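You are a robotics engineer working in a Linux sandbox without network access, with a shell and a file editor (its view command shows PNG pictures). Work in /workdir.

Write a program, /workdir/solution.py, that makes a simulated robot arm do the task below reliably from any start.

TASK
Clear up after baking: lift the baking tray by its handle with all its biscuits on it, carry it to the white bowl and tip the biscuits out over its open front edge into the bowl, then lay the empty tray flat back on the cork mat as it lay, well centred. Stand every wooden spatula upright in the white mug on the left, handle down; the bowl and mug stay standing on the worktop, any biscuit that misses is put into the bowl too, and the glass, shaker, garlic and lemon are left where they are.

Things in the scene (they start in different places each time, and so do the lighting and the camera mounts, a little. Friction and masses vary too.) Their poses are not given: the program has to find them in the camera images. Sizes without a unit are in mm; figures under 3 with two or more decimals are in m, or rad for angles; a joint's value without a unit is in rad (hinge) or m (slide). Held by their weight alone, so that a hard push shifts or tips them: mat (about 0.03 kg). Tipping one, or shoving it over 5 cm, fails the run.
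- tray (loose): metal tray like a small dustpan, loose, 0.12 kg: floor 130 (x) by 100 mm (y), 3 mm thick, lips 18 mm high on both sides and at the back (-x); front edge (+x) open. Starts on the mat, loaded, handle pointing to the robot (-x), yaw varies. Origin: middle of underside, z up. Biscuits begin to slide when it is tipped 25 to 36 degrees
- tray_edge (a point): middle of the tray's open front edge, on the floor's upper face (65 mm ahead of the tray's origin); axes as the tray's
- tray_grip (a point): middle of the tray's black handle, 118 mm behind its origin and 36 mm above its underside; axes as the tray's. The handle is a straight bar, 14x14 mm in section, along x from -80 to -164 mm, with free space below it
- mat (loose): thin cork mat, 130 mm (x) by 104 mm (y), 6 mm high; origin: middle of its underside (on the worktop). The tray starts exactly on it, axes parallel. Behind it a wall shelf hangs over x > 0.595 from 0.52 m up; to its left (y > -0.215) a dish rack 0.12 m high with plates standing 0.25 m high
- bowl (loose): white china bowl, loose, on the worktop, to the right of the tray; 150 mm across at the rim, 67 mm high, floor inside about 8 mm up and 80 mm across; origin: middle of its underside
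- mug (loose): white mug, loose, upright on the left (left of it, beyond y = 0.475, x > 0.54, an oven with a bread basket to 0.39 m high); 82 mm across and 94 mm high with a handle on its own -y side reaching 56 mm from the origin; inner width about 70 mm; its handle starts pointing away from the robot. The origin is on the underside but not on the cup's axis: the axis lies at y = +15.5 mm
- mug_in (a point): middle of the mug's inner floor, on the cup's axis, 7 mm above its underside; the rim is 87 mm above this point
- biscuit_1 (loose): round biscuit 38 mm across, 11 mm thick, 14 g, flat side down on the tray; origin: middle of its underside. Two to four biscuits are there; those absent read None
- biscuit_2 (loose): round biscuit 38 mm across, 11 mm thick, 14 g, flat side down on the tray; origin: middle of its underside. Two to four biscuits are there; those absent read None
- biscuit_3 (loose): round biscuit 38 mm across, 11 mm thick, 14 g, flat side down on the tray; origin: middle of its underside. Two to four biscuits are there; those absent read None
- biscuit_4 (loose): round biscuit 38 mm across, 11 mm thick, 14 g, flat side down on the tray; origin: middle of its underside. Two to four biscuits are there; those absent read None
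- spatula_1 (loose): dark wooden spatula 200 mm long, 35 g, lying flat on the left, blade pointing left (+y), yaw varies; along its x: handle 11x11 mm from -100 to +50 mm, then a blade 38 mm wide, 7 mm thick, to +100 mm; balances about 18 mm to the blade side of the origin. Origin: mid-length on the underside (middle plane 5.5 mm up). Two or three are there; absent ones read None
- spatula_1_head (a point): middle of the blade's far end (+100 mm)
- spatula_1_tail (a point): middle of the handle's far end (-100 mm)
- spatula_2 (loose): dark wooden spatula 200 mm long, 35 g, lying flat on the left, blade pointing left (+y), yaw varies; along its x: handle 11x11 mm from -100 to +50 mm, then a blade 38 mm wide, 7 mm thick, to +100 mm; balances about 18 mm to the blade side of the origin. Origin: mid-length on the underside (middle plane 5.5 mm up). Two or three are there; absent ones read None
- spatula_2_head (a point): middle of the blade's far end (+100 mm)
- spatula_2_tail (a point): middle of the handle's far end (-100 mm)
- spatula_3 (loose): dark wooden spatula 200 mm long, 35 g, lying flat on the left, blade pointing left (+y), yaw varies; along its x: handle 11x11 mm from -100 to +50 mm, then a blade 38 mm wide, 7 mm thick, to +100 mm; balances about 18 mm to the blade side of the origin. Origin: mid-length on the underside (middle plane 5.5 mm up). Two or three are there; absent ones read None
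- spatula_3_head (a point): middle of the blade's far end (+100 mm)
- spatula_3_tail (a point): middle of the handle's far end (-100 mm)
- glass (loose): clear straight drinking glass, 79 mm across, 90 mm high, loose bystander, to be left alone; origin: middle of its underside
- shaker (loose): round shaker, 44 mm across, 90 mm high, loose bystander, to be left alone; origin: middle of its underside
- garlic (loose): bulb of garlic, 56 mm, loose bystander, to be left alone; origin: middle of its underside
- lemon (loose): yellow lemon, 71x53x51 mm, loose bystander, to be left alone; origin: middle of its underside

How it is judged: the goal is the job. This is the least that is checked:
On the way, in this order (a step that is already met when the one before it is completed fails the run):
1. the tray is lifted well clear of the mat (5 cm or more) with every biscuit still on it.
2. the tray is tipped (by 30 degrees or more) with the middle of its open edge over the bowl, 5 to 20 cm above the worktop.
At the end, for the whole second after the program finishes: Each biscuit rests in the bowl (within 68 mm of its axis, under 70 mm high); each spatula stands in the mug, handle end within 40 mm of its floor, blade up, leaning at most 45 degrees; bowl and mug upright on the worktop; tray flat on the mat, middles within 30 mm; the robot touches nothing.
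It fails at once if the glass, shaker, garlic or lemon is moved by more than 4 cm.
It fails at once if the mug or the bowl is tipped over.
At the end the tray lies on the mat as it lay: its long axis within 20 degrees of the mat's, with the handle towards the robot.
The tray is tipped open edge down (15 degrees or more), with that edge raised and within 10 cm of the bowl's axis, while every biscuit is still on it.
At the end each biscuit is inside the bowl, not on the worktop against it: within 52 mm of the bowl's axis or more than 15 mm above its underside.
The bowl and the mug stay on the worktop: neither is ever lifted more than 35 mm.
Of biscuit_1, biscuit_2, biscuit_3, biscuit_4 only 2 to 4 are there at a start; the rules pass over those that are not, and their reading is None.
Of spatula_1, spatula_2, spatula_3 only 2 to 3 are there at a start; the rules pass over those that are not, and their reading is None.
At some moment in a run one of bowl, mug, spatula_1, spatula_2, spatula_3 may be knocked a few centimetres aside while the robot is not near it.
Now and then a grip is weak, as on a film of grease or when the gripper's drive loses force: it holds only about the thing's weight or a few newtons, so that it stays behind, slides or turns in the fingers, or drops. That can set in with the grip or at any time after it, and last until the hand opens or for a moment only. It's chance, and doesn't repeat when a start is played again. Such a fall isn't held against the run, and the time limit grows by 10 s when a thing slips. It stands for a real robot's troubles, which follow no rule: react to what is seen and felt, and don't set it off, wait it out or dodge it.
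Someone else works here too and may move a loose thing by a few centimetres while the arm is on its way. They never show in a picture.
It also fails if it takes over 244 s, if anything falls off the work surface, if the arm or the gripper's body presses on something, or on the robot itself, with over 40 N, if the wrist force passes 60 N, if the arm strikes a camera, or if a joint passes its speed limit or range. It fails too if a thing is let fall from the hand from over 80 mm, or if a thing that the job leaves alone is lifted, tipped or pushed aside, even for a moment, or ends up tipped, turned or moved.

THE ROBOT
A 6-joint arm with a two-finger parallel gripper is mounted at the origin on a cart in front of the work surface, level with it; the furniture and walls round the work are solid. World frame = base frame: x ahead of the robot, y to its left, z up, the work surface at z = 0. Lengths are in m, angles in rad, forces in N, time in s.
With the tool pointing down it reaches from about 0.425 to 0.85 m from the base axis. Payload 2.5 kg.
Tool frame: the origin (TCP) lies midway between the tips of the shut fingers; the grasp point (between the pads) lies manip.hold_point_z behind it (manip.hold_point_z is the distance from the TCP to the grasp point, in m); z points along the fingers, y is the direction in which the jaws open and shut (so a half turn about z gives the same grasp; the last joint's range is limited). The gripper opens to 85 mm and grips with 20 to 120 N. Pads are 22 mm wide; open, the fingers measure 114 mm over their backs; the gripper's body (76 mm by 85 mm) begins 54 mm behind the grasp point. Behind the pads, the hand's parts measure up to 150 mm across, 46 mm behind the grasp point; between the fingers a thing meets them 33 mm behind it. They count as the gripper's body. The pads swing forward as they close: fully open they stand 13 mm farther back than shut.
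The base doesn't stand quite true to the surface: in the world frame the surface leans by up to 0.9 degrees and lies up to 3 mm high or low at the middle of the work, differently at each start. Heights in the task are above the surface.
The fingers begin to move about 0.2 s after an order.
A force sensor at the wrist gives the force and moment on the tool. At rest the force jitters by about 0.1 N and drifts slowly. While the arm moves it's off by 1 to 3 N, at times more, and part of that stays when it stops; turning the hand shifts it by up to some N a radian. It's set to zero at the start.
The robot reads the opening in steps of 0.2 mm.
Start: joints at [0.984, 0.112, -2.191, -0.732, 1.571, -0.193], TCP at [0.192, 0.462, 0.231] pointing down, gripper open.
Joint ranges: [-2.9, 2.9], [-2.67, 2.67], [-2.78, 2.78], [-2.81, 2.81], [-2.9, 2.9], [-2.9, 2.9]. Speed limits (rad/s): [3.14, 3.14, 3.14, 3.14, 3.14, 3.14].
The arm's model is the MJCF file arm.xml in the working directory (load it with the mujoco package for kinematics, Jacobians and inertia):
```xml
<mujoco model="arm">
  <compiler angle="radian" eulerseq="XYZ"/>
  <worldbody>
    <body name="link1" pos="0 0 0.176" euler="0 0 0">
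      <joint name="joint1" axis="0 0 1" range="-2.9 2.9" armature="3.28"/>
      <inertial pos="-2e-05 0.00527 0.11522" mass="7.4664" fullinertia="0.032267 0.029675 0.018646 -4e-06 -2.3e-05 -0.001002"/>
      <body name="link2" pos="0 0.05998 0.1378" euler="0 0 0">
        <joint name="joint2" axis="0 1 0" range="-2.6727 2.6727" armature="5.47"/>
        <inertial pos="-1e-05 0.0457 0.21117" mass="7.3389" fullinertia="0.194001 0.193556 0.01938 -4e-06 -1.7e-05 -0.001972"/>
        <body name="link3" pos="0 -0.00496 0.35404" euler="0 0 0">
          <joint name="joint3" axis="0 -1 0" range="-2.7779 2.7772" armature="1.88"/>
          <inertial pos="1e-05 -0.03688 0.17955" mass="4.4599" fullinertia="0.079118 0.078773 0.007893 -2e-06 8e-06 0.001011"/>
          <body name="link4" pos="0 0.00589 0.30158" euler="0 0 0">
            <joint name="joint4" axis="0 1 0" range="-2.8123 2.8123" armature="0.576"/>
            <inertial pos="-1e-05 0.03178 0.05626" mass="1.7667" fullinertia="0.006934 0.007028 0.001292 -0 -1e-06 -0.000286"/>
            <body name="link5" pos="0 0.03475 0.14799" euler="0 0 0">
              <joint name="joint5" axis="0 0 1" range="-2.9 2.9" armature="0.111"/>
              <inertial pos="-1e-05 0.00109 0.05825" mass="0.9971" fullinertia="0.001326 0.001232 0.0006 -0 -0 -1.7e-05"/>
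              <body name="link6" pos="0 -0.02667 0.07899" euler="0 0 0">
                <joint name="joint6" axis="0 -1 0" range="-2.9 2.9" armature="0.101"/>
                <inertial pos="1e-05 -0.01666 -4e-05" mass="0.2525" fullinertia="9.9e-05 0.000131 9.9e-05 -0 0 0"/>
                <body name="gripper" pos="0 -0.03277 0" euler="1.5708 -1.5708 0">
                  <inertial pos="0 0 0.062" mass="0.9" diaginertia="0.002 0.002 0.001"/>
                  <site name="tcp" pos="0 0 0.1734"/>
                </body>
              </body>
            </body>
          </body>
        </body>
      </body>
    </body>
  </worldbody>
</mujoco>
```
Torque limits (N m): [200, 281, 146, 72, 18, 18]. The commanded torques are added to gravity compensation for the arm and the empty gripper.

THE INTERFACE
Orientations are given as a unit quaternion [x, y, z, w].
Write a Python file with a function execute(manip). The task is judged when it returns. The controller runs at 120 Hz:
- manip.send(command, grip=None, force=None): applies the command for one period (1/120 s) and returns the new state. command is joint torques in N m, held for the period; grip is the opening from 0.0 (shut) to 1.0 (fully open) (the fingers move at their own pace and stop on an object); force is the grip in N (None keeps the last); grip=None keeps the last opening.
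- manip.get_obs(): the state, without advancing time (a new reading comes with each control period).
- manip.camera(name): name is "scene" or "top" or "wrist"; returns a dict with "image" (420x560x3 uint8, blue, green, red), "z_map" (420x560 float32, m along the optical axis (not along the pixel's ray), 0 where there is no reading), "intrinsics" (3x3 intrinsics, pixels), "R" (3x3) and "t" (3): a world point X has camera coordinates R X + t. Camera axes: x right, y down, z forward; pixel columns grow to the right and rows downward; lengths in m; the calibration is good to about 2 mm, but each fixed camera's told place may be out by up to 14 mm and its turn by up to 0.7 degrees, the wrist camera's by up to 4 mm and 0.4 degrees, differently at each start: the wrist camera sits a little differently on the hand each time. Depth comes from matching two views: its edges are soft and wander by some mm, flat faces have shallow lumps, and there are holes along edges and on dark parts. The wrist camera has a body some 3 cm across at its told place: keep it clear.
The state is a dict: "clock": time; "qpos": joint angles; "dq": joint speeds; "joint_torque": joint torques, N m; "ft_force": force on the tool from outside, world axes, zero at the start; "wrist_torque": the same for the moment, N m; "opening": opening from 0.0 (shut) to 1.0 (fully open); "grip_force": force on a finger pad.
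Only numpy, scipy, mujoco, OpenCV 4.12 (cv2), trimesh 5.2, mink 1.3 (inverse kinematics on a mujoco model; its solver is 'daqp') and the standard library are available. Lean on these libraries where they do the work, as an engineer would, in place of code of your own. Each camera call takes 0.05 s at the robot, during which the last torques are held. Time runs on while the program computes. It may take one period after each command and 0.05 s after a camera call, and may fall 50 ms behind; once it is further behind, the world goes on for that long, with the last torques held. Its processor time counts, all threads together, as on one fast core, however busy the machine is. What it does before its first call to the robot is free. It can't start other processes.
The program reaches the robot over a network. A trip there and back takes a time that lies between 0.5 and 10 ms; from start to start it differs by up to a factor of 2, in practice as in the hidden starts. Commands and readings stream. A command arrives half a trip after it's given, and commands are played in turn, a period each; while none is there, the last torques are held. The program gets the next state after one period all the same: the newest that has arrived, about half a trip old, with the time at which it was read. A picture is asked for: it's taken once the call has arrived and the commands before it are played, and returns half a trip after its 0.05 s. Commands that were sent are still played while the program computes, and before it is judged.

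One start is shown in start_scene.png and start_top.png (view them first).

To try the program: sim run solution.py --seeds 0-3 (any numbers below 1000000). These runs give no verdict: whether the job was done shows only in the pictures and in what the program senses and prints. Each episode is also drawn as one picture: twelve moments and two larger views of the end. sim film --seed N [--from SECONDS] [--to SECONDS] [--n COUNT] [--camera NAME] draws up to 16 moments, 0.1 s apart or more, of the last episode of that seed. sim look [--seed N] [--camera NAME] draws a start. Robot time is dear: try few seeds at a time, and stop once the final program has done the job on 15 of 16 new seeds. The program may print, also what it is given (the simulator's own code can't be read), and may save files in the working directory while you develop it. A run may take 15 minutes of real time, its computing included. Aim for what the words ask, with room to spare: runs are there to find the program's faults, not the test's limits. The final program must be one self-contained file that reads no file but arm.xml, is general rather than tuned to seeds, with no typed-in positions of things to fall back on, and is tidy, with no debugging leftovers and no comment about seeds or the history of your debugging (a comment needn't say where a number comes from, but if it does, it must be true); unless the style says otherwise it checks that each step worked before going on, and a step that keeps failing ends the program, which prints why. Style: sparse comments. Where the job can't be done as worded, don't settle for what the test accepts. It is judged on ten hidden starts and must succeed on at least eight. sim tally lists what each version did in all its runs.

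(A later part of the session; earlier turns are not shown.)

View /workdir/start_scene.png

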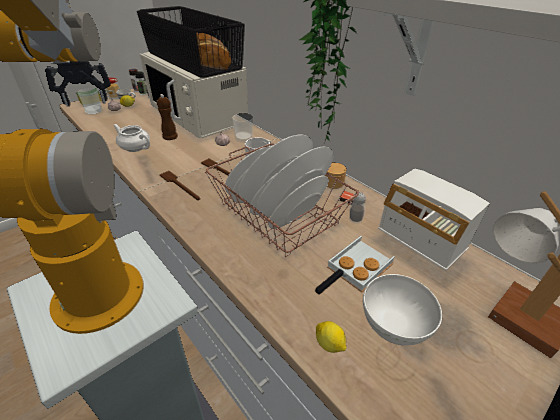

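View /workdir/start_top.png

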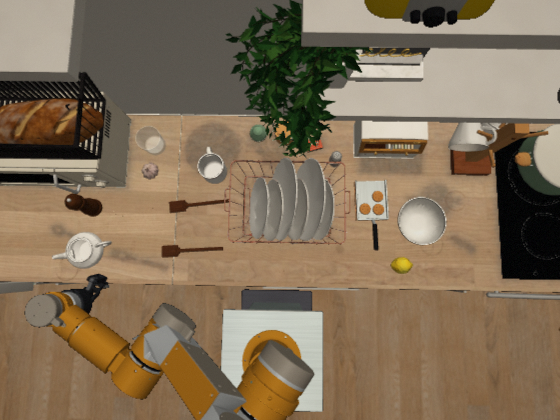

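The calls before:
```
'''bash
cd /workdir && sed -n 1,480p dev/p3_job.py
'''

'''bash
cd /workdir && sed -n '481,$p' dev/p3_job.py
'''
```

```text


class Robot:
    """The arm with its eyes, and the moves that both halves of the job use."""

    def __init__(self, manip):
        self.io, self.arm = manip, Arm(manip)
        self.view, self.camera_offset = None, 0.0
        self.held = None  # pose of the thing in the fingers, in the hand's frame

    def say(self, text):
        print(f"{self.arm.obs['clock']:6.1f} s  {text}")

    def picture(self, camera, previous=None):
        self.arm.wait(0.15)
        shot, hand = self.io.camera(camera), self.arm.pose()
        if camera == "wrist":
            shot["t"] = shot["t"] + shot["R"] @ hand.R[:, 1] * self.camera_offset
        view = View(shot, hand, previous)
        self.arm.wait(DT)
        return view

    def calibrate(self):
        self.camera_offset = np.clip(finger_offset(self.picture("wrist")), -0.007, 0.007)

    def look(self, pose=None):
        if pose is not None:
            self.arm.swing(pose)
        self.view = self.picture("wrist", self.view)
        return self.view

    def rise(self, height):
        below = height - self.arm.goal().p[2]
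        if below > 0.002:
            self.arm.nudge(below * UP)

    def cross_rack(self, side):
        """Pass over the plates, short of the plant and the shelf, to the left (+1) or right (-1)."""
        for s in (-side, side):
            self.arm.swing(Pose(0.47 * heading(s * 0.7) + 0.32 * UP, tool(0)))

    def clearance(self, obstacles, pose, gap, sweep=()):
        """Room round the hand and forearm at pose and at the offsets in sweep; -1 if out of reach."""
        self.arm.wait(DT)
        try:
            forearm = self.arm.forearm(self.arm.ik(pose))
        except Unreachable:
            return -1.0
        if forearm[0, 2] < 0.13 or np.hypot(*forearm[0, :2]) < 0.19:
            return -1.0
        outline = pose.p + hand_outline(gap) @ pose.R.T
        swept = np.vstack([outline] + [outline + offset for offset in sweep])
        gaps = obstacles.distance(swept)
        # Distances stop at zero, so overlap is told by how many points are close.
        room = gaps.min() - 0.0002 * np.sum(gaps < 0.005)
        return min(room, obstacles.distance(forearm, 0.09).min() - 0.055)

    def holding(self):
        return self.arm.grip == 0 and self.arm.gap() > 0.003

    def held_now(self):
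        return compose(self.arm.goal(), self.held)

    def hand_for(self, thing):
        return compose(thing, inverse(self.held))

    def pinch(self, grasp, on_surface, squeeze, width, what):
        """Close on a low thing, with the fingertips just above whatever it lies on."""
        arm = self.arm
        arm.line(shifted(grasp, -0.04 * grasp.R[:, 2]), 0.13)
        arm.feel(grasp.p + 0.005 * UP - arm.goal().p, 4.0, 0.07)
        if arm.feel((-0.016 if on_surface else -0.007) * UP):
            self.say(f"DBG touch {(arm.pose().p - grasp.p).round(4)}")
            arm.line(Pose(arm.pose().p + 0.0033 * UP, grasp.R))
        self.close(squeeze, width, what)

    def close(self, squeeze, width, what):
        arm = self.arm
        arm.fingers(0.0, squeeze)
        if not width - 0.007 < arm.gap() < width + 0.007:
            self.release(0.03)
            raise Setback(f"the fingers missed the {what}")
        arm.guard = lambda: arm.gap() < 0.003

    def release(self, gap=0.04):
        self.arm.guard = None
        self.arm.fingers(max(gap, self.arm.gap() + 0.01))

    def lower(self, height=0.008, threshold=3.0):
        """Let whatever is in the fingers down where it is."""
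        arm = self.arm
        drop = arm.goal().p[2] - self.view.level(arm.goal().p) - height
        if self.holding() and drop > 0.002:
            arm.feel(-drop * UP, threshold, 0.05, lambda: not self.holding())

    def repeat(self, what, step, recover, tries):
        """Repeat step until it finds nothing left to do."""
        why = "it is still not done"
        for _ in range(tries):
            try:
                self.arm.guard = None
                if self.arm.grip == 0:
                    recover()
                self.rise(0.24)
                if step():
                    return
            except Setback as setback:
                why = str(setback)
                self.say(f"setback: {why}")
        raise Failure(f"could not {what}: {why}")


class Biscuits:
    """Tips the biscuits into the bowl, lays the tray back and gathers any that missed."""

    LOOKS = [Pose(np.array(p), tool(0)) for p in
             ((0.425, -0.36, 0.26), (0.47, -0.44, 0.28), (0.36, -0.53, 0.26), (0.33, -0.34, 0.32))]
    GAP = 0.045

    def __init__(self, robot):
        self.robot, self.arm = robot, robot.arm
        self.mat = self.bowl = self.scene_offset = None
        self.count = 0
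        self.tipped = False
        self.has_tray = False
        self.before_tipping = None  # the hand's pose, while the tray is being tipped

    def run(self):
        self.robot.repeat("get the biscuits into the bowl and the tray onto the mat", self.step, self.recover, 12)

    def step(self):
        tray, biscuits = self.survey()
        load = [b for b in biscuits if self.on_tray(tray, b)]
        if self.mat is None:
            self.mat, self.count = tray, len(load)
            self.robot.say(f"{len(load)} biscuits on the tray")
        self.locate_mat()
        strays = self.strays([b for b in biscuits if not self.on_tray(tray, b)])
        self.robot.say(f"DBG tray {local(self.mat, tray.p).round(3)} {(Rotation.from_matrix(self.mat.R.T @ tray.R).as_rotvec() / DEG).round()} load {len(load)} strays {len(strays)} all {len(biscuits)}")
        # Biscuits spilt on the way go back on the tray, to be poured with the rest.
        reload = strays and not self.tipped and not any(self.in_bowl(b) and not self.on_tray(tray, b) for b in biscuits)
        if reload and tray.R[2, 2] > np.cos(6 * DEG):
            self.move_biscuit(strays[0], self.free_place(tray, load))
        elif reload or load or not self.tipped or not self.on_mat(tray):
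            self.grasp_tray(tray)
            self.lift_tray()
            if not reload and (load or not self.tipped) and abs(self.skew()) < 10 * DEG:
                self.tip_tray()
            self.lay_tray()
        else:
            if not strays and len(biscuits) < self.count:
                strays = self.search()
            if not strays:
                self.robot.say(f"tray on the mat; {len(biscuits)} of {self.count} biscuits show in the bowl, none outside")
                return True
            self.move_biscuit(strays[0], Pose(self.bowl + 0.04 * UP, np.eye(3)))
        return False

    def recover(self):
        if self.has_tray and self.regain_tray():
            self.level_tray()
            self.lay_tray()
        else:
            self.robot.lower(0.02)
            self.robot.release()
            self.has_tray = False

    def regain_tray(self):
        """Get a sound hold of a tray that has slipped; False if it is gone or best let down where it is."""
        robot, arm = self.robot, self.arm
        if self.measure_tray() is None:
            return False
        tray = robot.held_now()
        edge = tray.p + tray.R @ TRAY_EDGE
        if edge[2] - self.bowl[2] < 0.04 and apart(edge, self.bowl) > BOWL_RIM[0]:
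            arm.set_gap(0.0, 20)
            return False
        if arm.firm():
            arm.nudge(0.015 * UP, 0.04)
            slip = self.measure_tray()
            robot.say(f"DBG lift test {slip} skew {self.skew()/DEG:.1f}")
            if slip is None or (slip[0] < 2 * DEG and slip[1] < 0.004):
                return slip is not None
        # Its front rests on the bowl. It is safe to take a fresh grip once its handle is down too.
        arm.set_gap(0.0, 20)
        if self.before_tipping is not None:
            arm.line(self.before_tipping, 0.07)
            self.before_tipping = None
        robot.lower(0.012, 3.5)
        if self.measure_tray() is None or abs(droop_of(robot.held_now())) < 6 * DEG:
            return False
        robot.release(0.024)
        robot.close(100, 0.014, "handle")
        return self.measure_tray() is not None

    @staticmethod
    def on_tray(tray, biscuit):
        x, y, z = local(tray, biscuit)
        return -0.065 < x < 0.059 and abs(y) < 0.05 and 0.005 < z < 0.04

    def in_bowl(self, biscuit):
        off, height = apart(biscuit, self.bowl), biscuit[2] - self.bowl[2]
        return off < 0.05 or (off < BOWL_RIM[0] and height > 0.025)

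    def strays(self, biscuits):
        strays = [b for b in biscuits if not self.in_bowl(b) and is_lone_biscuit(self.robot.view, b)]
        return sorted(strays, key=lambda b: sum(apart(b, other) < 0.05 for other in biscuits))

    def on_mat(self, tray):
        turn = Rotation.from_matrix(self.mat.R.T @ tray.R).magnitude()
        return np.linalg.norm(tray.p - self.mat.p) < 0.01 and turn < 7 * DEG

    def survey(self):
        self.arm.set_gap(STROKE)
        tray = bowl = None
        for pose in self.LOOKS:
            view = self.robot.look(pose)
            tray, bowl = find_tray(view) or tray, find_bowl(view, 0.45)
            if tray is not None and bowl is not None:
                self.bowl = bowl
                return tray, find_biscuits(view)
        raise Setback("the tray is not to be seen" if tray is None else "the bowl is not to be seen")

    def search(self):
        for pose in self.LOOKS[1:]:
            strays = self.strays(find_biscuits(self.robot.look(pose)))
            if strays:
                return strays
        return []

    def scene_bowl(self):
        view = self.robot.picture("scene")
        rims = find_rims(view, BOWL_RIM, apart(view.points, self.bowl) < 0.16, 0.4)
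        return rims[0] if rims else None

    def bowl_moved(self):
        seen = None if self.scene_offset is None else self.scene_bowl()
        self.robot.say(f"DBG bowl {seen is not None and (seen + self.scene_offset - self.bowl).round(4)}")
        if seen is None or apart(seen + self.scene_offset, self.bowl) < 0.007:
            return False
        self.bowl = self.robot.view.above(seen + self.scene_offset)
        self.robot.say("the bowl has moved")
        return True

    def handle_grasp(self, tray, along, lean):
        # The hand leans with a tray that lies nose down, but never back towards the rack.
        R = tray.R @ rot(Y, lean - min(0.0, droop_of(tray))) @ tool(0)
        p = tray.p + tray.R @ (TRAY_GRIP + along * X) + self.robot.io.hold_point_z * R[:, 2]
        return Pose(np.r_[p[:2], max(p[2], self.robot.view.level(p) + 0.009 + 0.012 * lean)], R)

    def choose_hold(self, tray):
        tops = self.robot.view.tops(0.012)
        x, y, z = local(tray, tops).T
        itself = (x > -0.175) & (x < 0.07) & (np.abs(y) < np.where(x > -0.075, 0.06, 0.018)) & (z < 0.055)
        obstacles = Obstacles(tops[~itself])
        best, choice = -0.01, None
        for lean, along in product(np.array([0, 9, 18, 27]) * DEG, (0.0, 0.016, -0.018, -0.034)):
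            pose = self.handle_grasp(tray, along, lean)
            room = self.robot.clearance(obstacles, pose, self.GAP, np.outer((-0.03, -0.06, -0.1), pose.R[:, 2]))
            if room - 0.01 * lean > best:
                best, choice = room - 0.01 * lean, (along, lean)
            if room > 0.008:
                break
        self.robot.say(f"DBG tray hold {choice} {best:.4f}")
        if choice is None:
            raise Setback("no way to reach the tray's handle")
        return choice

    def grasp_tray(self, tray):
        robot, arm = self.robot, self.arm
        # The carried tray hides the bowl from the wrist camera, so the scene camera is tied to it now.
        seen = self.scene_bowl() if self.scene_offset is None else None
        if seen is not None and apart(seen, self.bowl) < 0.035:
            self.scene_offset = self.bowl - seen
        hold = self.choose_hold(tray)
        arm.set_gap(self.GAP)
        grasp = self.handle_grasp(tray, *hold)
        arm.swing(shifted(grasp, -0.1 * grasp.R[:, 2]))
        before, tray = tray, find_tray(robot.look())
        if tray is None or apart(before.p, tray.p) > 0.015:
            raise Setback("the tray is no longer where it was")
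        if before is self.mat:
            self.mat = tray
        grasp = self.handle_grasp(tray, *hold)
        arm.line(shifted(grasp, -0.04 * grasp.R[:, 2]), 0.1)
        if arm.feel(0.04 * grasp.R[:, 2], 3.0, 0.05) and arm.goal().p[2] > grasp.p[2] + 0.005:
            raise Setback("the fingers came down on something")
        self.bowl_moved()
        robot.close(100, 0.014, "handle")
        robot.held, self.has_tray, self.before_tipping = compose(inverse(arm.goal()), tray), True, None
        arm.guard = lambda: not arm.firm()

    def skew(self):
        """How far the tray points down from square in the fingers."""
        return np.arcsin(self.robot.held.R[2, 0])

    def measure_tray(self):
        """Find the tray in the fingers again; returns how far it has turned and slid, or None if it is gone."""
        robot = self.robot
        view = robot.look()
        slip = find_held_tray(view, compose(view.hand, robot.held)) if robot.holding() else None
        if slip is None:
            return None
        slid = slip.p + slip.R @ TRAY_GRIP - TRAY_GRIP
        if np.linalg.norm(slid) > 0.06:
            return None
        robot.held = compose(robot.held, slip)
        robot.say(f"DBG sag {droop_of(slip)/DEG:.1f} {(slid*1000).round(1)} {self.arm.obs['grip_force']:.0f}")
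        return abs(droop_of(slip)), np.hypot(slid[0], slid[2])

    def check_tray(self):
        slip = self.measure_tray()
        if slip is None:
            raise Setback("the tray has left the fingers")
        if slip[0] > 5 * DEG or slip[1] > 0.009:
            raise Setback("the tray has slipped in the fingers")

    def carry(self, tray, speed):
        """Move the level tray, stopping if its weight comes off the wrist."""
        arm = self.arm

        def leverage():
            return arm.moment @ arm.pose().R[:, 1]

        goal, rest, readings = self.robot.hand_for(tray), leverage(), []

        def unloaded():
            readings.append(leverage() - rest)
            return np.mean(readings[-10:]) > 0.07

        upright = (goal.R[:, 2] @ arm.goal().R[:, 2]) > np.cos(3 * DEG)
        while arm.line(goal, speed, unloaded if upright else None):
            self.robot.say("DBG unloaded")
            self.check_tray()
            upright = False

    def carry_height(self):
        return self.bowl[2] + 0.087

    def sidestep(self, tray):
        """The least shift that takes a flat tray out from under the bowl's rim, short of the rack."""
        shifts = np.array(list(product(np.arange(-8, 9) * 0.005, np.arange(8) * 0.004, [0.0])))
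        gaps = np.linalg.norm(np.maximum(np.abs(local(tray, self.bowl - shifts)[:, :2]) - (0.065, 0.052), 0), axis=1)
        left = max((tray.p + tray.R @ (x, 0.052, 0))[1] for x in (-0.065, 0.065))
        cost = 20 * np.maximum(0, BOWL_RIM[0] + 0.008 - gaps) + np.linalg.norm(shifts, axis=1)
        cost[(shifts[:, 1] > 0) & (left + shifts[:, 1] > RACK_SIDE - 0.008)] = np.inf
        return shifts[cost.argmin()]

    def lift_tray(self):
        tray = self.robot.held_now()
        self.arm.nudge(0.012 * UP, 0.05)
        self.check_tray()
        aside = self.sidestep(tray)
        if aside.any() and abs(droop_of(tray)) < 8 * DEG:
            self.robot.say(f"DBG sidestep {aside}")
            self.arm.nudge(aside, 0.05)
        self.level_tray()

    def hanging(self, edge, R):
        """Pose of the tray by its edge: level as R, or drooping as it must if it sits askew in the fingers."""
        R = R @ rot(Y, max(0.0, self.skew() - 8 * DEG))
        return Pose(edge - R @ TRAY_EDGE, R)

    def level_tray(self):
        tray = self.robot.held_now()
        edge = tray.p + tray.R @ TRAY_EDGE
        below = self.carry_height() - min(tray.p[2], edge[2])
        if tray.R[2, 2] < np.cos(4 * DEG) and below > 0:
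            self.carry(shifted(tray, below * UP), 0.06)
        self.before_tipping = None
        self.carry(self.hanging(np.r_[edge[:2], self.carry_height()], rot(UP, yaw_of(tray.R[:, 0]))), 0.08)
        self.check_tray()

    def pouring(self, angle):
        """Pose of the tray over the bowl, tipped by angle, with its handle clear of the rack."""
        yaw = -np.arcsin(np.clip((RACK_SIDE - 0.06 - self.bowl[1]) / 0.175, 0.3, np.sin(75 * DEG)))
        R = rot(UP, yaw) @ rot(Y, angle)
        back = 0.022 * min(1.0, angle / (20 * DEG))
        edge = np.r_[self.bowl[:2], self.carry_height()] - back * heading(yaw) - 0.014 * angle * UP
        return Pose(edge - R @ TRAY_EDGE, R)

    def tilt_tray(self, start, end, seconds):
        angles = np.linspace(start, end, 6)[1:] * DEG
        self.arm.trace([self.robot.hand_for(self.pouring(a)) for a in angles], seconds)

    def tip_tray(self):
        self.bowl_moved()
        self.carry(self.pouring(0), 0.05)
        if self.bowl_moved():
            self.carry(self.pouring(0), 0.05)
        self.check_tray()
        self.before_tipping = self.arm.goal()
        self.tilt_tray(0, 20, 1.0)
        self.tilt_tray(20, 50, 3.0)
        self.arm.wait(0.3)
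        self.check_tray()
        self.tipped = True
        self.tilt_tray(50, 0, 1.6)
        self.before_tipping = None
        self.check_tray()

    def locate_mat(self):
        mat = find_mat(self.robot.view, self.mat)
        self.robot.say(f"DBG mat {mat and local(self.mat, mat.p).round(4)} {mat and yaw_of(self.mat.R.T @ mat.R[:, 0])/DEG}")
        if mat is not None and (apart(mat.p, self.mat.p) > 0.01 or mat.R[:, 0] @ self.mat.R[:, 0] < np.cos(7 * DEG)):
            self.mat = mat
            self.robot.say("the mat has moved")

    def lay_tray(self):
        robot, arm = self.robot, self.arm
        self.locate_mat()
        edge = self.mat.p + self.mat.R @ TRAY_EDGE
        self.carry(self.hanging(np.r_[edge[:2], self.carry_height()], self.mat.R), 0.08)
        self.bowl_moved()
        aside = self.sidestep(self.mat)
        if aside.any():
            robot.say(f"DBG sidestep {aside}")
            arm.nudge(aside, 0.05)
        self.check_tray()
        above = robot.hand_for(self.hanging(edge + 0.007 * UP, self.mat.R))
        if arm.feel(above.p + aside - arm.goal().p, 2.5, 0.08) and arm.goal().p[2] > above.p[2] + 0.01:
            raise Setback("something is in the tray's way down")
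        arm.line(above, 0.04)
        arm.guard = None
        arm.feel(-0.014 * UP, 1.5)
        robot.say(f"DBG laid {local(self.mat, robot.held_now().p).round(4)}")
        if droop_of(robot.held_now()) > 3 * DEG:
            # In a light grip the tray turns flat about its edge as the handle comes down.
            tray = robot.held_now()
            arm.fingers(0.0, 20)
            arm.feel(self.mat.p + self.mat.R @ TRAY_GRIP - tray.p - tray.R @ TRAY_GRIP, 4.0, 0.05)
        robot.release(self.GAP)
        self.has_tray = False

    def free_place(self, tray, load):
        places = [tray.p + tray.R @ (x, y, 0.021) for x in (-0.03, 0.0, 0.03) for y in (-0.024, 0.024)]
        return Pose(max(places, key=lambda p: min([apart(p, b) for b in load] + [0.045])), tray.R)

    def biscuit_grasp(self, biscuit, gap):
        view = self.robot.view
        tops = view.tops(0.009)
        obstacles = Obstacles(tops[np.linalg.norm(tops - biscuit, axis=1) > 0.024])
        base = np.r_[biscuit[:2], max(view.level(biscuit) + 0.0015, biscuit[2] - 0.01)]
        best, grasp = -0.008, None
        for tilt, yaw in product(np.array([0, 20, -20, 35, -35]) * DEG, np.arange(-150, 61, 15) * DEG):
            pose = Pose(base + 0.011 * abs(np.sin(tilt)) * UP, tool(yaw, tilt))
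            room = self.robot.clearance(obstacles, pose, gap, np.outer((-0.03, -0.06), pose.R[:, 2]))
            if room - 0.005 * abs(tilt) > best:
                best, grasp = room - 0.005 * abs(tilt), pose
            if room > 0.012:
                break
        self.robot.say(f"DBG biscuit {biscuit.round(3)} room {best:.4f}")
        if grasp is None:
            raise Setback("no way to reach a stray biscuit")
        return grasp

    def move_biscuit(self, biscuit, place):
        robot, arm = self.robot, self.arm
        gap = 0.055
        over = np.clip(biscuit - 0.03 * X, (0.33, -0.53, 0.23), (0.47, -0.3, 0.23))
        seen = self.strays(find_biscuits(robot.look(Pose(over, tool(0)))))
        biscuit = next((b for b in seen if apart(b, biscuit) < 0.02), biscuit)
        grasp = self.biscuit_grasp(biscuit, gap)
        arm.set_gap(gap)
        arm.swing(shifted(grasp, -0.14 * grasp.R[:, 2]))
        robot.pinch(grasp, True, 30, 0.038, "biscuit")
        arm.nudge(-0.05 * grasp.R[:, 2], 0.1)
        robot.rise(0.1)
        tilt = np.arcsin(grasp.R[2, 0])
        drop = Pose(place.p, tool(yaw_of(place.R[:, 0]) - 90 * DEG, tilt))
        arm.swing(Pose(np.r_[drop.p[:2], 0.1], drop.R))
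        arm.feel(drop.p - arm.goal().p, 3.0, 0.06)
        robot.release()


class Spatulas:
    """Stands the spatulas in the mug, each leaning away from the hand."""

    LOOK = Pose(np.array([0.48, 0.28, 0.29]), tool(-90 * DEG))
    WIDE_LOOKS = [Pose(np.array(p), tool(0)) for p in ((0.38, 0.22, 0.33), (0.4, 0.42, 0.3), (0.56, 0.27, 0.3))]
```

```text
    PLAY = 0.016
    SHAPE = np.vstack([np.outer(np.arange(0, 0.2, 0.012), X), list(product((0.15, 0.175, 0.2), (-0.014, 0.014), [0]))])
    ONE_MORE = 220  # 3 mm cells of wood that a further spatula adds, at the least, to the view into the mug

    def __init__(self, robot):
        self.robot, self.arm = robot, robot.arm
        self.mug = self.furniture = self.clutter = None
        self.count = self.standing = self.filled = 0

    def run(self):
        self.furniture = self.robot.look().tops(0.105)
        self.robot.repeat("stand the spatulas in the mug", self.step, self.recover, 12)

    def step(self):
        robot = self.robot
        self.arm.set_gap(STROKE)
        view = robot.look(self.LOOK)
        self.locate_mug(view, self.mug is None)
        lying = find_spatulas(view, self.mug)
        self.locate_mug(robot.look(Pose(self.mug + 0.045 * Y + 0.245 * UP, self.LOOK.R)), True)
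        self.clutter = np.vstack([view.tops(0.006), robot.view.tops(0.05), mug_solid(self.mug), self.furniture])
        contents = mug_contents(robot.view, self.mug)
        for spatula in lying:
            contents = without(spatula, contents)
        filled = len(thin(contents, 0.003))
        if abs(filled - self.filled) > self.ONE_MORE:
            self.standing += 1 if filled > self.filled else -1
        self.filled, self.count = filled, max(self.count, len(lying))
        if not lying and (self.standing < self.count or self.count < 2):
            lying = self.search()
            if not lying:
                raise Failure("a spatula shows neither in the mug nor on the worktop")
        robot.say(f"{self.standing} spatulas in the mug, {len(lying)} outside  DBG {filled}")
        if not lying:
            return True
        entries = self.entries(contents)
        if self.grasp(lying):
            self.insert(entries)
        else:
            self.lay_down()
        return False

    def recover(self):
        if self.robot.holding() and self.arm.goal().p[2] > 0.06:
            self.lay_down()
        else:
            self.robot.lower()
            self.robot.release()

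    def locate_mug(self, view, needed):
        mug = find_mug(view, self.mug)
        if mug is None and needed:
            mug = find_mug(self.robot.look(self.WIDE_LOOKS[2]))
            if mug is None:
                raise Setback("the mug is not to be seen")
        self.mug = self.mug if mug is None else mug

    def search(self):
        for pose in self.WIDE_LOOKS:
            view = self.robot.look(pose)
            lying = find_spatulas(view, self.mug)
            if lying:
                self.clutter = np.vstack([self.clutter, view.tops(0.006)])
                return lying
        return []

    def hand_on(self, spatula, hold):
        R = tool(yaw_of(-spatula.axis), hold.tilt) @ rot(UP, np.pi * hold.flip)
        site = spatula.start + hold.site * spatula.axis
        lowest = max(self.robot.view.level(site) + 0.0015, site[2] - 0.011)
        return Pose(np.r_[site[:2], lowest + 0.011 * abs(np.sin(hold.tilt))], R)

    def holds(self):
        """Holds in order of preference; those not fit for the mug serve to move a spatula into the open."""
        for tilt, site in product((30, 40, 22, 48), (SPATULA_BALANCE, 0.132, 0.104, 0.09)):
            yield Hold(site, tilt * DEG, False, 0.011, True)
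        for site, tilt, flip in product((SPATULA_BALANCE, 0.178, 0.085, 0.06, 0.04, 0.02), (0, 20, 35, -20), (False, True)):
            yield Hold(site, tilt * DEG, flip, 0.038 if site > 0.15 else 0.011, False)

    def choose_hold(self, spatula):
        obstacles = Obstacles(without(spatula, self.clutter))
        best, choice = -0.004, None
        for hold in self.holds():
            pose = self.hand_on(spatula, hold)
            sweep = np.outer((-0.02, -0.045, -0.08, -0.125), pose.R[:, 2])
            room = self.robot.clearance(obstacles, pose, hold.width + self.PLAY, sweep)
            if room > best + 0.001:
                best, choice = room, hold
            if best > (0.009 if hold.fit else 0.007):
                break
        return best, choice

    def grasp(self, lying):
        """Pick up the handiest spatula; True if the hold will do for the mug."""
        robot, arm = self.robot, self.arm
        choices = []
        for spatula in sorted(lying, key=lambda s: apart(s.start + 0.1 * s.axis, self.mug)):
            room, hold = self.choose_hold(spatula)
            if hold is not None:
                choices.append((min(room, 0.009) + 0.003 * hold.fit, hold, spatula))
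                if hold.fit and room > 0.009:
                    break
        if not choices:
            raise Setback("no way to reach a spatula")
        score, hold, spatula = max(choices, key=lambda choice: choice[0])
        robot.say(f"DBG hold {score:.4f} {np.round(hold, 3)} {spatula.start.round(3)} {spatula.axis.round(2)}")
        self.clutter = without(spatula, self.clutter)
        arm.set_gap(hold.width + self.PLAY)
        pose = self.hand_on(spatula, hold)
        above = shifted(pose, -0.125 * pose.R[:, 2])
        arm.swing(Pose(np.r_[above.p[:2], 0.23], above.R))
        arm.line(above, 0.15)
        spatula = self.look_again(spatula, hold)
        site = spatula.start + hold.site * spatula.axis
        robot.pinch(self.hand_on(spatula, hold), site[2] - robot.view.level(site) < 0.015, 60, hold.width, "spatula")
        robot.held = compose(inverse(arm.goal()), Pose(spatula.start, frame(spatula.axis, UP)))
        arm.nudge(0.025 * UP, 0.08)
        if hold.fit and (self.check_hold() > 12 * DEG or not arm.firm()):
            raise Setback("the spatula is loose in the fingers")
        return hold.fit

    def look_again(self, spatula, hold):
        view = self.robot.look()
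        mug = find_mug(view, self.mug)
        if mug is not None and apart(mug, self.mug) > 0.015:
            raise Setback("the mug has moved")
        site = spatula.start + hold.site * spatula.axis
        for seen in find_spatulas(view, self.mug):
            if apart(seen.start + hold.site * seen.axis, site) < 0.01 and seen.axis @ spatula.axis > 0.98:
                self.robot.say(f"DBG refined {apart(seen.start + hold.site * seen.axis, site):.4f}")
                return seen
        # The fingers may hide part of it: enough that the spot to be gripped is still wood.
        if np.sum(apart(view.points[view.brown() & ~view.own], site) < 0.005) < 20:
            raise Setback("the spatula is no longer where it was")
        return spatula

    def check_hold(self):
        """Measure the spatula in the fingers again; returns how far it has turned."""
        robot = self.robot
        rod = find_held_spatula(robot.look()) if robot.holding() else None
        if rod is None:
            raise Setback("the spatula has slipped")
        turned = np.arccos(np.clip(rod.axis @ robot.held.R[:, 0], -1, 1))
        robot.held = Pose(rod.start, frame(rod.axis * (1, 0, 1), -UP))
        robot.say(f"DBG held {rod.start.round(4)} turned {turned/DEG:.1f} {self.arm.obs['grip_force']:.0f}")
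        return turned

    def room_along(self, obstacles, poses):
        held = self.robot.held
        outline = np.vstack([hand_outline(0.011), held.p + self.SHAPE @ held.R.T])
        self.arm.wait(DT)
        return obstacles.distance(np.vstack([pose.p + outline @ pose.R.T for pose in poses]), 0.04).min()

    def lift_clear(self):
        """Rise slantwise if need be: a tail may lie under the rack's rim."""
        here, obstacles = self.arm.goal(), Obstacles(self.clutter[self.clutter[:, 2] > 0.04])
        if here.p[2] > 0.15:
            return
        lifts = [(0.16 - here.p[2]) * UP + aside for aside in (0 * X, 0.05 * Y, -0.04 * X, 0.04 * (Y - X), -0.04 * Y)]
        rooms = [self.room_along(obstacles, [shifted(here, s * lift) for s in (0.4, 0.55, 0.7, 0.85, 1)]) for lift in lifts]
        self.robot.say(f"DBG lift {np.round(rooms, 3)}")
        self.arm.nudge(lifts[np.argmax(np.minimum(rooms, 0.025))], 0.15)

    def carry_to(self, goal):
        """Swing to goal, bowing the path so that the tail misses the spatulas in the mug."""
        arm, obstacles = self.arm, Obstacles(self.clutter)
        start, end = arm.q, arm.ik(goal)
        halfway = arm.fk((start + end) / 2)
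        best, route = -1.0, [start, end]
        for back, up in ((0, 0), (0.05, 0), (0.1, 0), (0.1, 0.04), (0.05, 0.08), (0, 0.12), (0.1, 0.12)):
            try:
                knots = [start, arm.ik(shifted(halfway, up * UP - back * X), (start + end) / 2), end]
            except Unreachable:
                continue
            path = CubicSpline((0, 0.5, 1), knots)(np.linspace(0.1, 0.9, 24))
            room = self.room_along(obstacles, [arm.fk(q) for q in path])
            if room > best + 0.003 and min(np.hypot(*arm.forearm(q)[0, :2]) for q in path) > 0.19:
                best, route = room, knots
                dbg = (back, up)
            if best > 0.03:
                break
        self.robot.say(f"DBG route {best:.3f} {best>-1 and dbg}")
        arm.follow(route, 0.5)

    def lay_down(self):
        """Put the spatula on a free part of the worktop, blade to the left."""
        robot, arm = self.robot, self.arm
        obstacles = Obstacles(self.clutter)
        body = np.outer(np.linspace(-0.01, 0.21, 12), Y) + 0.02 * UP
        tails = [robot.view.above((x, y), 0.006) for x in np.arange(0.35, 0.49, 0.01) for y in (0.21, 0.23)]
        tail = max(tails, key=lambda t: obstacles.distance(t + body, 0.06).min())
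        goal = robot.hand_for(Pose(tail, frame(Y, UP)))
        if robot.clearance(obstacles, goal, 0.04) < -0.5 or goal.R[2, 2] > -0.6:
            goal = Pose(tail + SPATULA_BALANCE * Y, tool(-90 * DEG))
        if apart(arm.goal().p, self.mug) < 0.06:
            robot.rise(0.25)
        self.lift_clear()
        self.carry_to(shifted(goal, 0.15 * UP))
        robot.lower(0.006, 2.0)
        robot.release()

    @staticmethod
    def leaning(tail, side, lean):
        """Pose of a spatula on its tail, leaning away from the hand, which is towards side."""
        return Pose(tail, frame(np.cos(lean) * UP - np.sin(lean) * heading(side), heading(side)))

    def entries(self, contents):
        """Ways into the mug as (spot on its floor, side, lean), those with most room first."""
        mug, taken = self.mug, Obstacles(contents)
        spots = np.array([r * heading(a) for r in (0.01, 0.019) for a in np.arange(0, 360, 20) * DEG])
        tails = mug + MUG_FLOOR * UP + spots
        fingers = list(product([SPATULA_BALANCE], (-0.032, 0.0, 0.032), (-0.008, 0.012)))
        shape = np.vstack([self.SHAPE, fingers])
        options = []
        for side, lean in product(np.array([105, 120, 135, 150]) * DEG, np.array([8, 16, 22]) * DEG):
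            R = self.leaning(mug, side, lean).R
            room = taken.distance(tails[:, None] + shape @ R.T).min(1) - 0.0065
            wall = 0.03 - np.maximum(apart(tails, mug), apart(tails + 0.09 * R[:, 0], mug))
            score = np.minimum(np.minimum(room, wall), 0.011) + 0.2 * spots @ heading(side)
            score += 0.01 * lean - 0.006 * abs(side - 120 * DEG)
            options += [(score[i], spots[i], side, lean) for i in np.argsort(-score)[:4]]
            self.arm.wait(DT)
        return [option[1:] for option in sorted(options, key=lambda option: -option[0])]

    def choose_entry(self, entries):
        robot = self.robot
        obstacles = Obstacles(self.clutter[apart(self.clutter, self.mug) > 0.11])
        best, choice = 0.0, None
        for spot, side, lean in entries:
            goal = self.leaning(self.mug + spot + MUG_FLOOR * UP, side, lean)
            sweep = (0.06 * goal.R[:, 0], 0.12 * goal.R[:, 0], 0.035 * heading(side), 0.035 * heading(side) + 0.1 * UP)
            room = robot.clearance(obstacles, robot.hand_for(goal), 0.04, sweep)
            if room > best:
                best, choice = room, (spot, side, lean)
            if room > 0.015:
                break
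        robot.say(f"DBG entry {choice and (choice[0].round(3), round(choice[1]/DEG), round(choice[2]/DEG))} {best:.3f} mug {self.mug.round(3)}")
        if choice is None:
            raise Setback("no way into the mug with this hold")
        return choice

    def follow_mug(self):
        """Measure the mug past the held spatula; True if it is not where it was."""
        mug = find_mug(self.robot.view, self.mug)
        self.robot.say(f"DBG mug {mug is not None and (mug - self.mug).round(4)}")
        if mug is None:
            raise Setback("the mug is not to be seen")
        moved, self.mug = apart(mug, self.mug) > 0.015, mug
        return moved

    def insert(self, entries):
        robot, arm = self.robot, self.arm
        self.lift_clear()
        for _ in range(4):
            spot, side, lean = self.choose_entry(entries)
            # Leaning further, the camera sees both the tail and the mug's whole rim.
            self.carry_to(robot.hand_for(self.leaning(self.mug + 0.075 * heading(side) + 0.135 * UP, side, 30 * DEG)))
            if self.check_hold() > 8 * DEG or self.follow_mug():
                continue
            goal = self.leaning(self.mug + spot + MUG_FLOOR * UP, side, lean)
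            axis = goal.R[:, 0]
            arm.line(robot.hand_for(shifted(goal, 0.11 * axis)), 0.12)
            if not arm.feel(-0.103 * axis, 2.0, 0.06):
                arm.feel(-0.022 * axis, 2.0)
            short = (robot.held_now().p - goal.p) @ axis
            robot.say(f"DBG short {short:.4f}")
            if short < 0.012:
                arm.nudge(0.001 * axis)
                robot.release()
                arm.wait(0.2)
                arm.nudge(0.035 * heading(side) + 0.015 * UP, 0.1)
                robot.rise(0.25)
                return
            arm.nudge((0.125 - short) * axis, 0.1)
            entries = [entry for entry in entries if apart(entry[0], spot) > 0.008]
        raise Setback("the spatula would not go down into the mug")


def execute(manip):
    robot = Robot(manip)
    try:
        robot.calibrate()
        robot.cross_rack(-1)
        Biscuits(robot).run()
        robot.cross_rack(1)
        Spatulas(robot).run()
        robot.say("done")
    except Failure as reason:
        robot.say(f"stopped: {reason}")
    robot.arm.wait(0.3)
```

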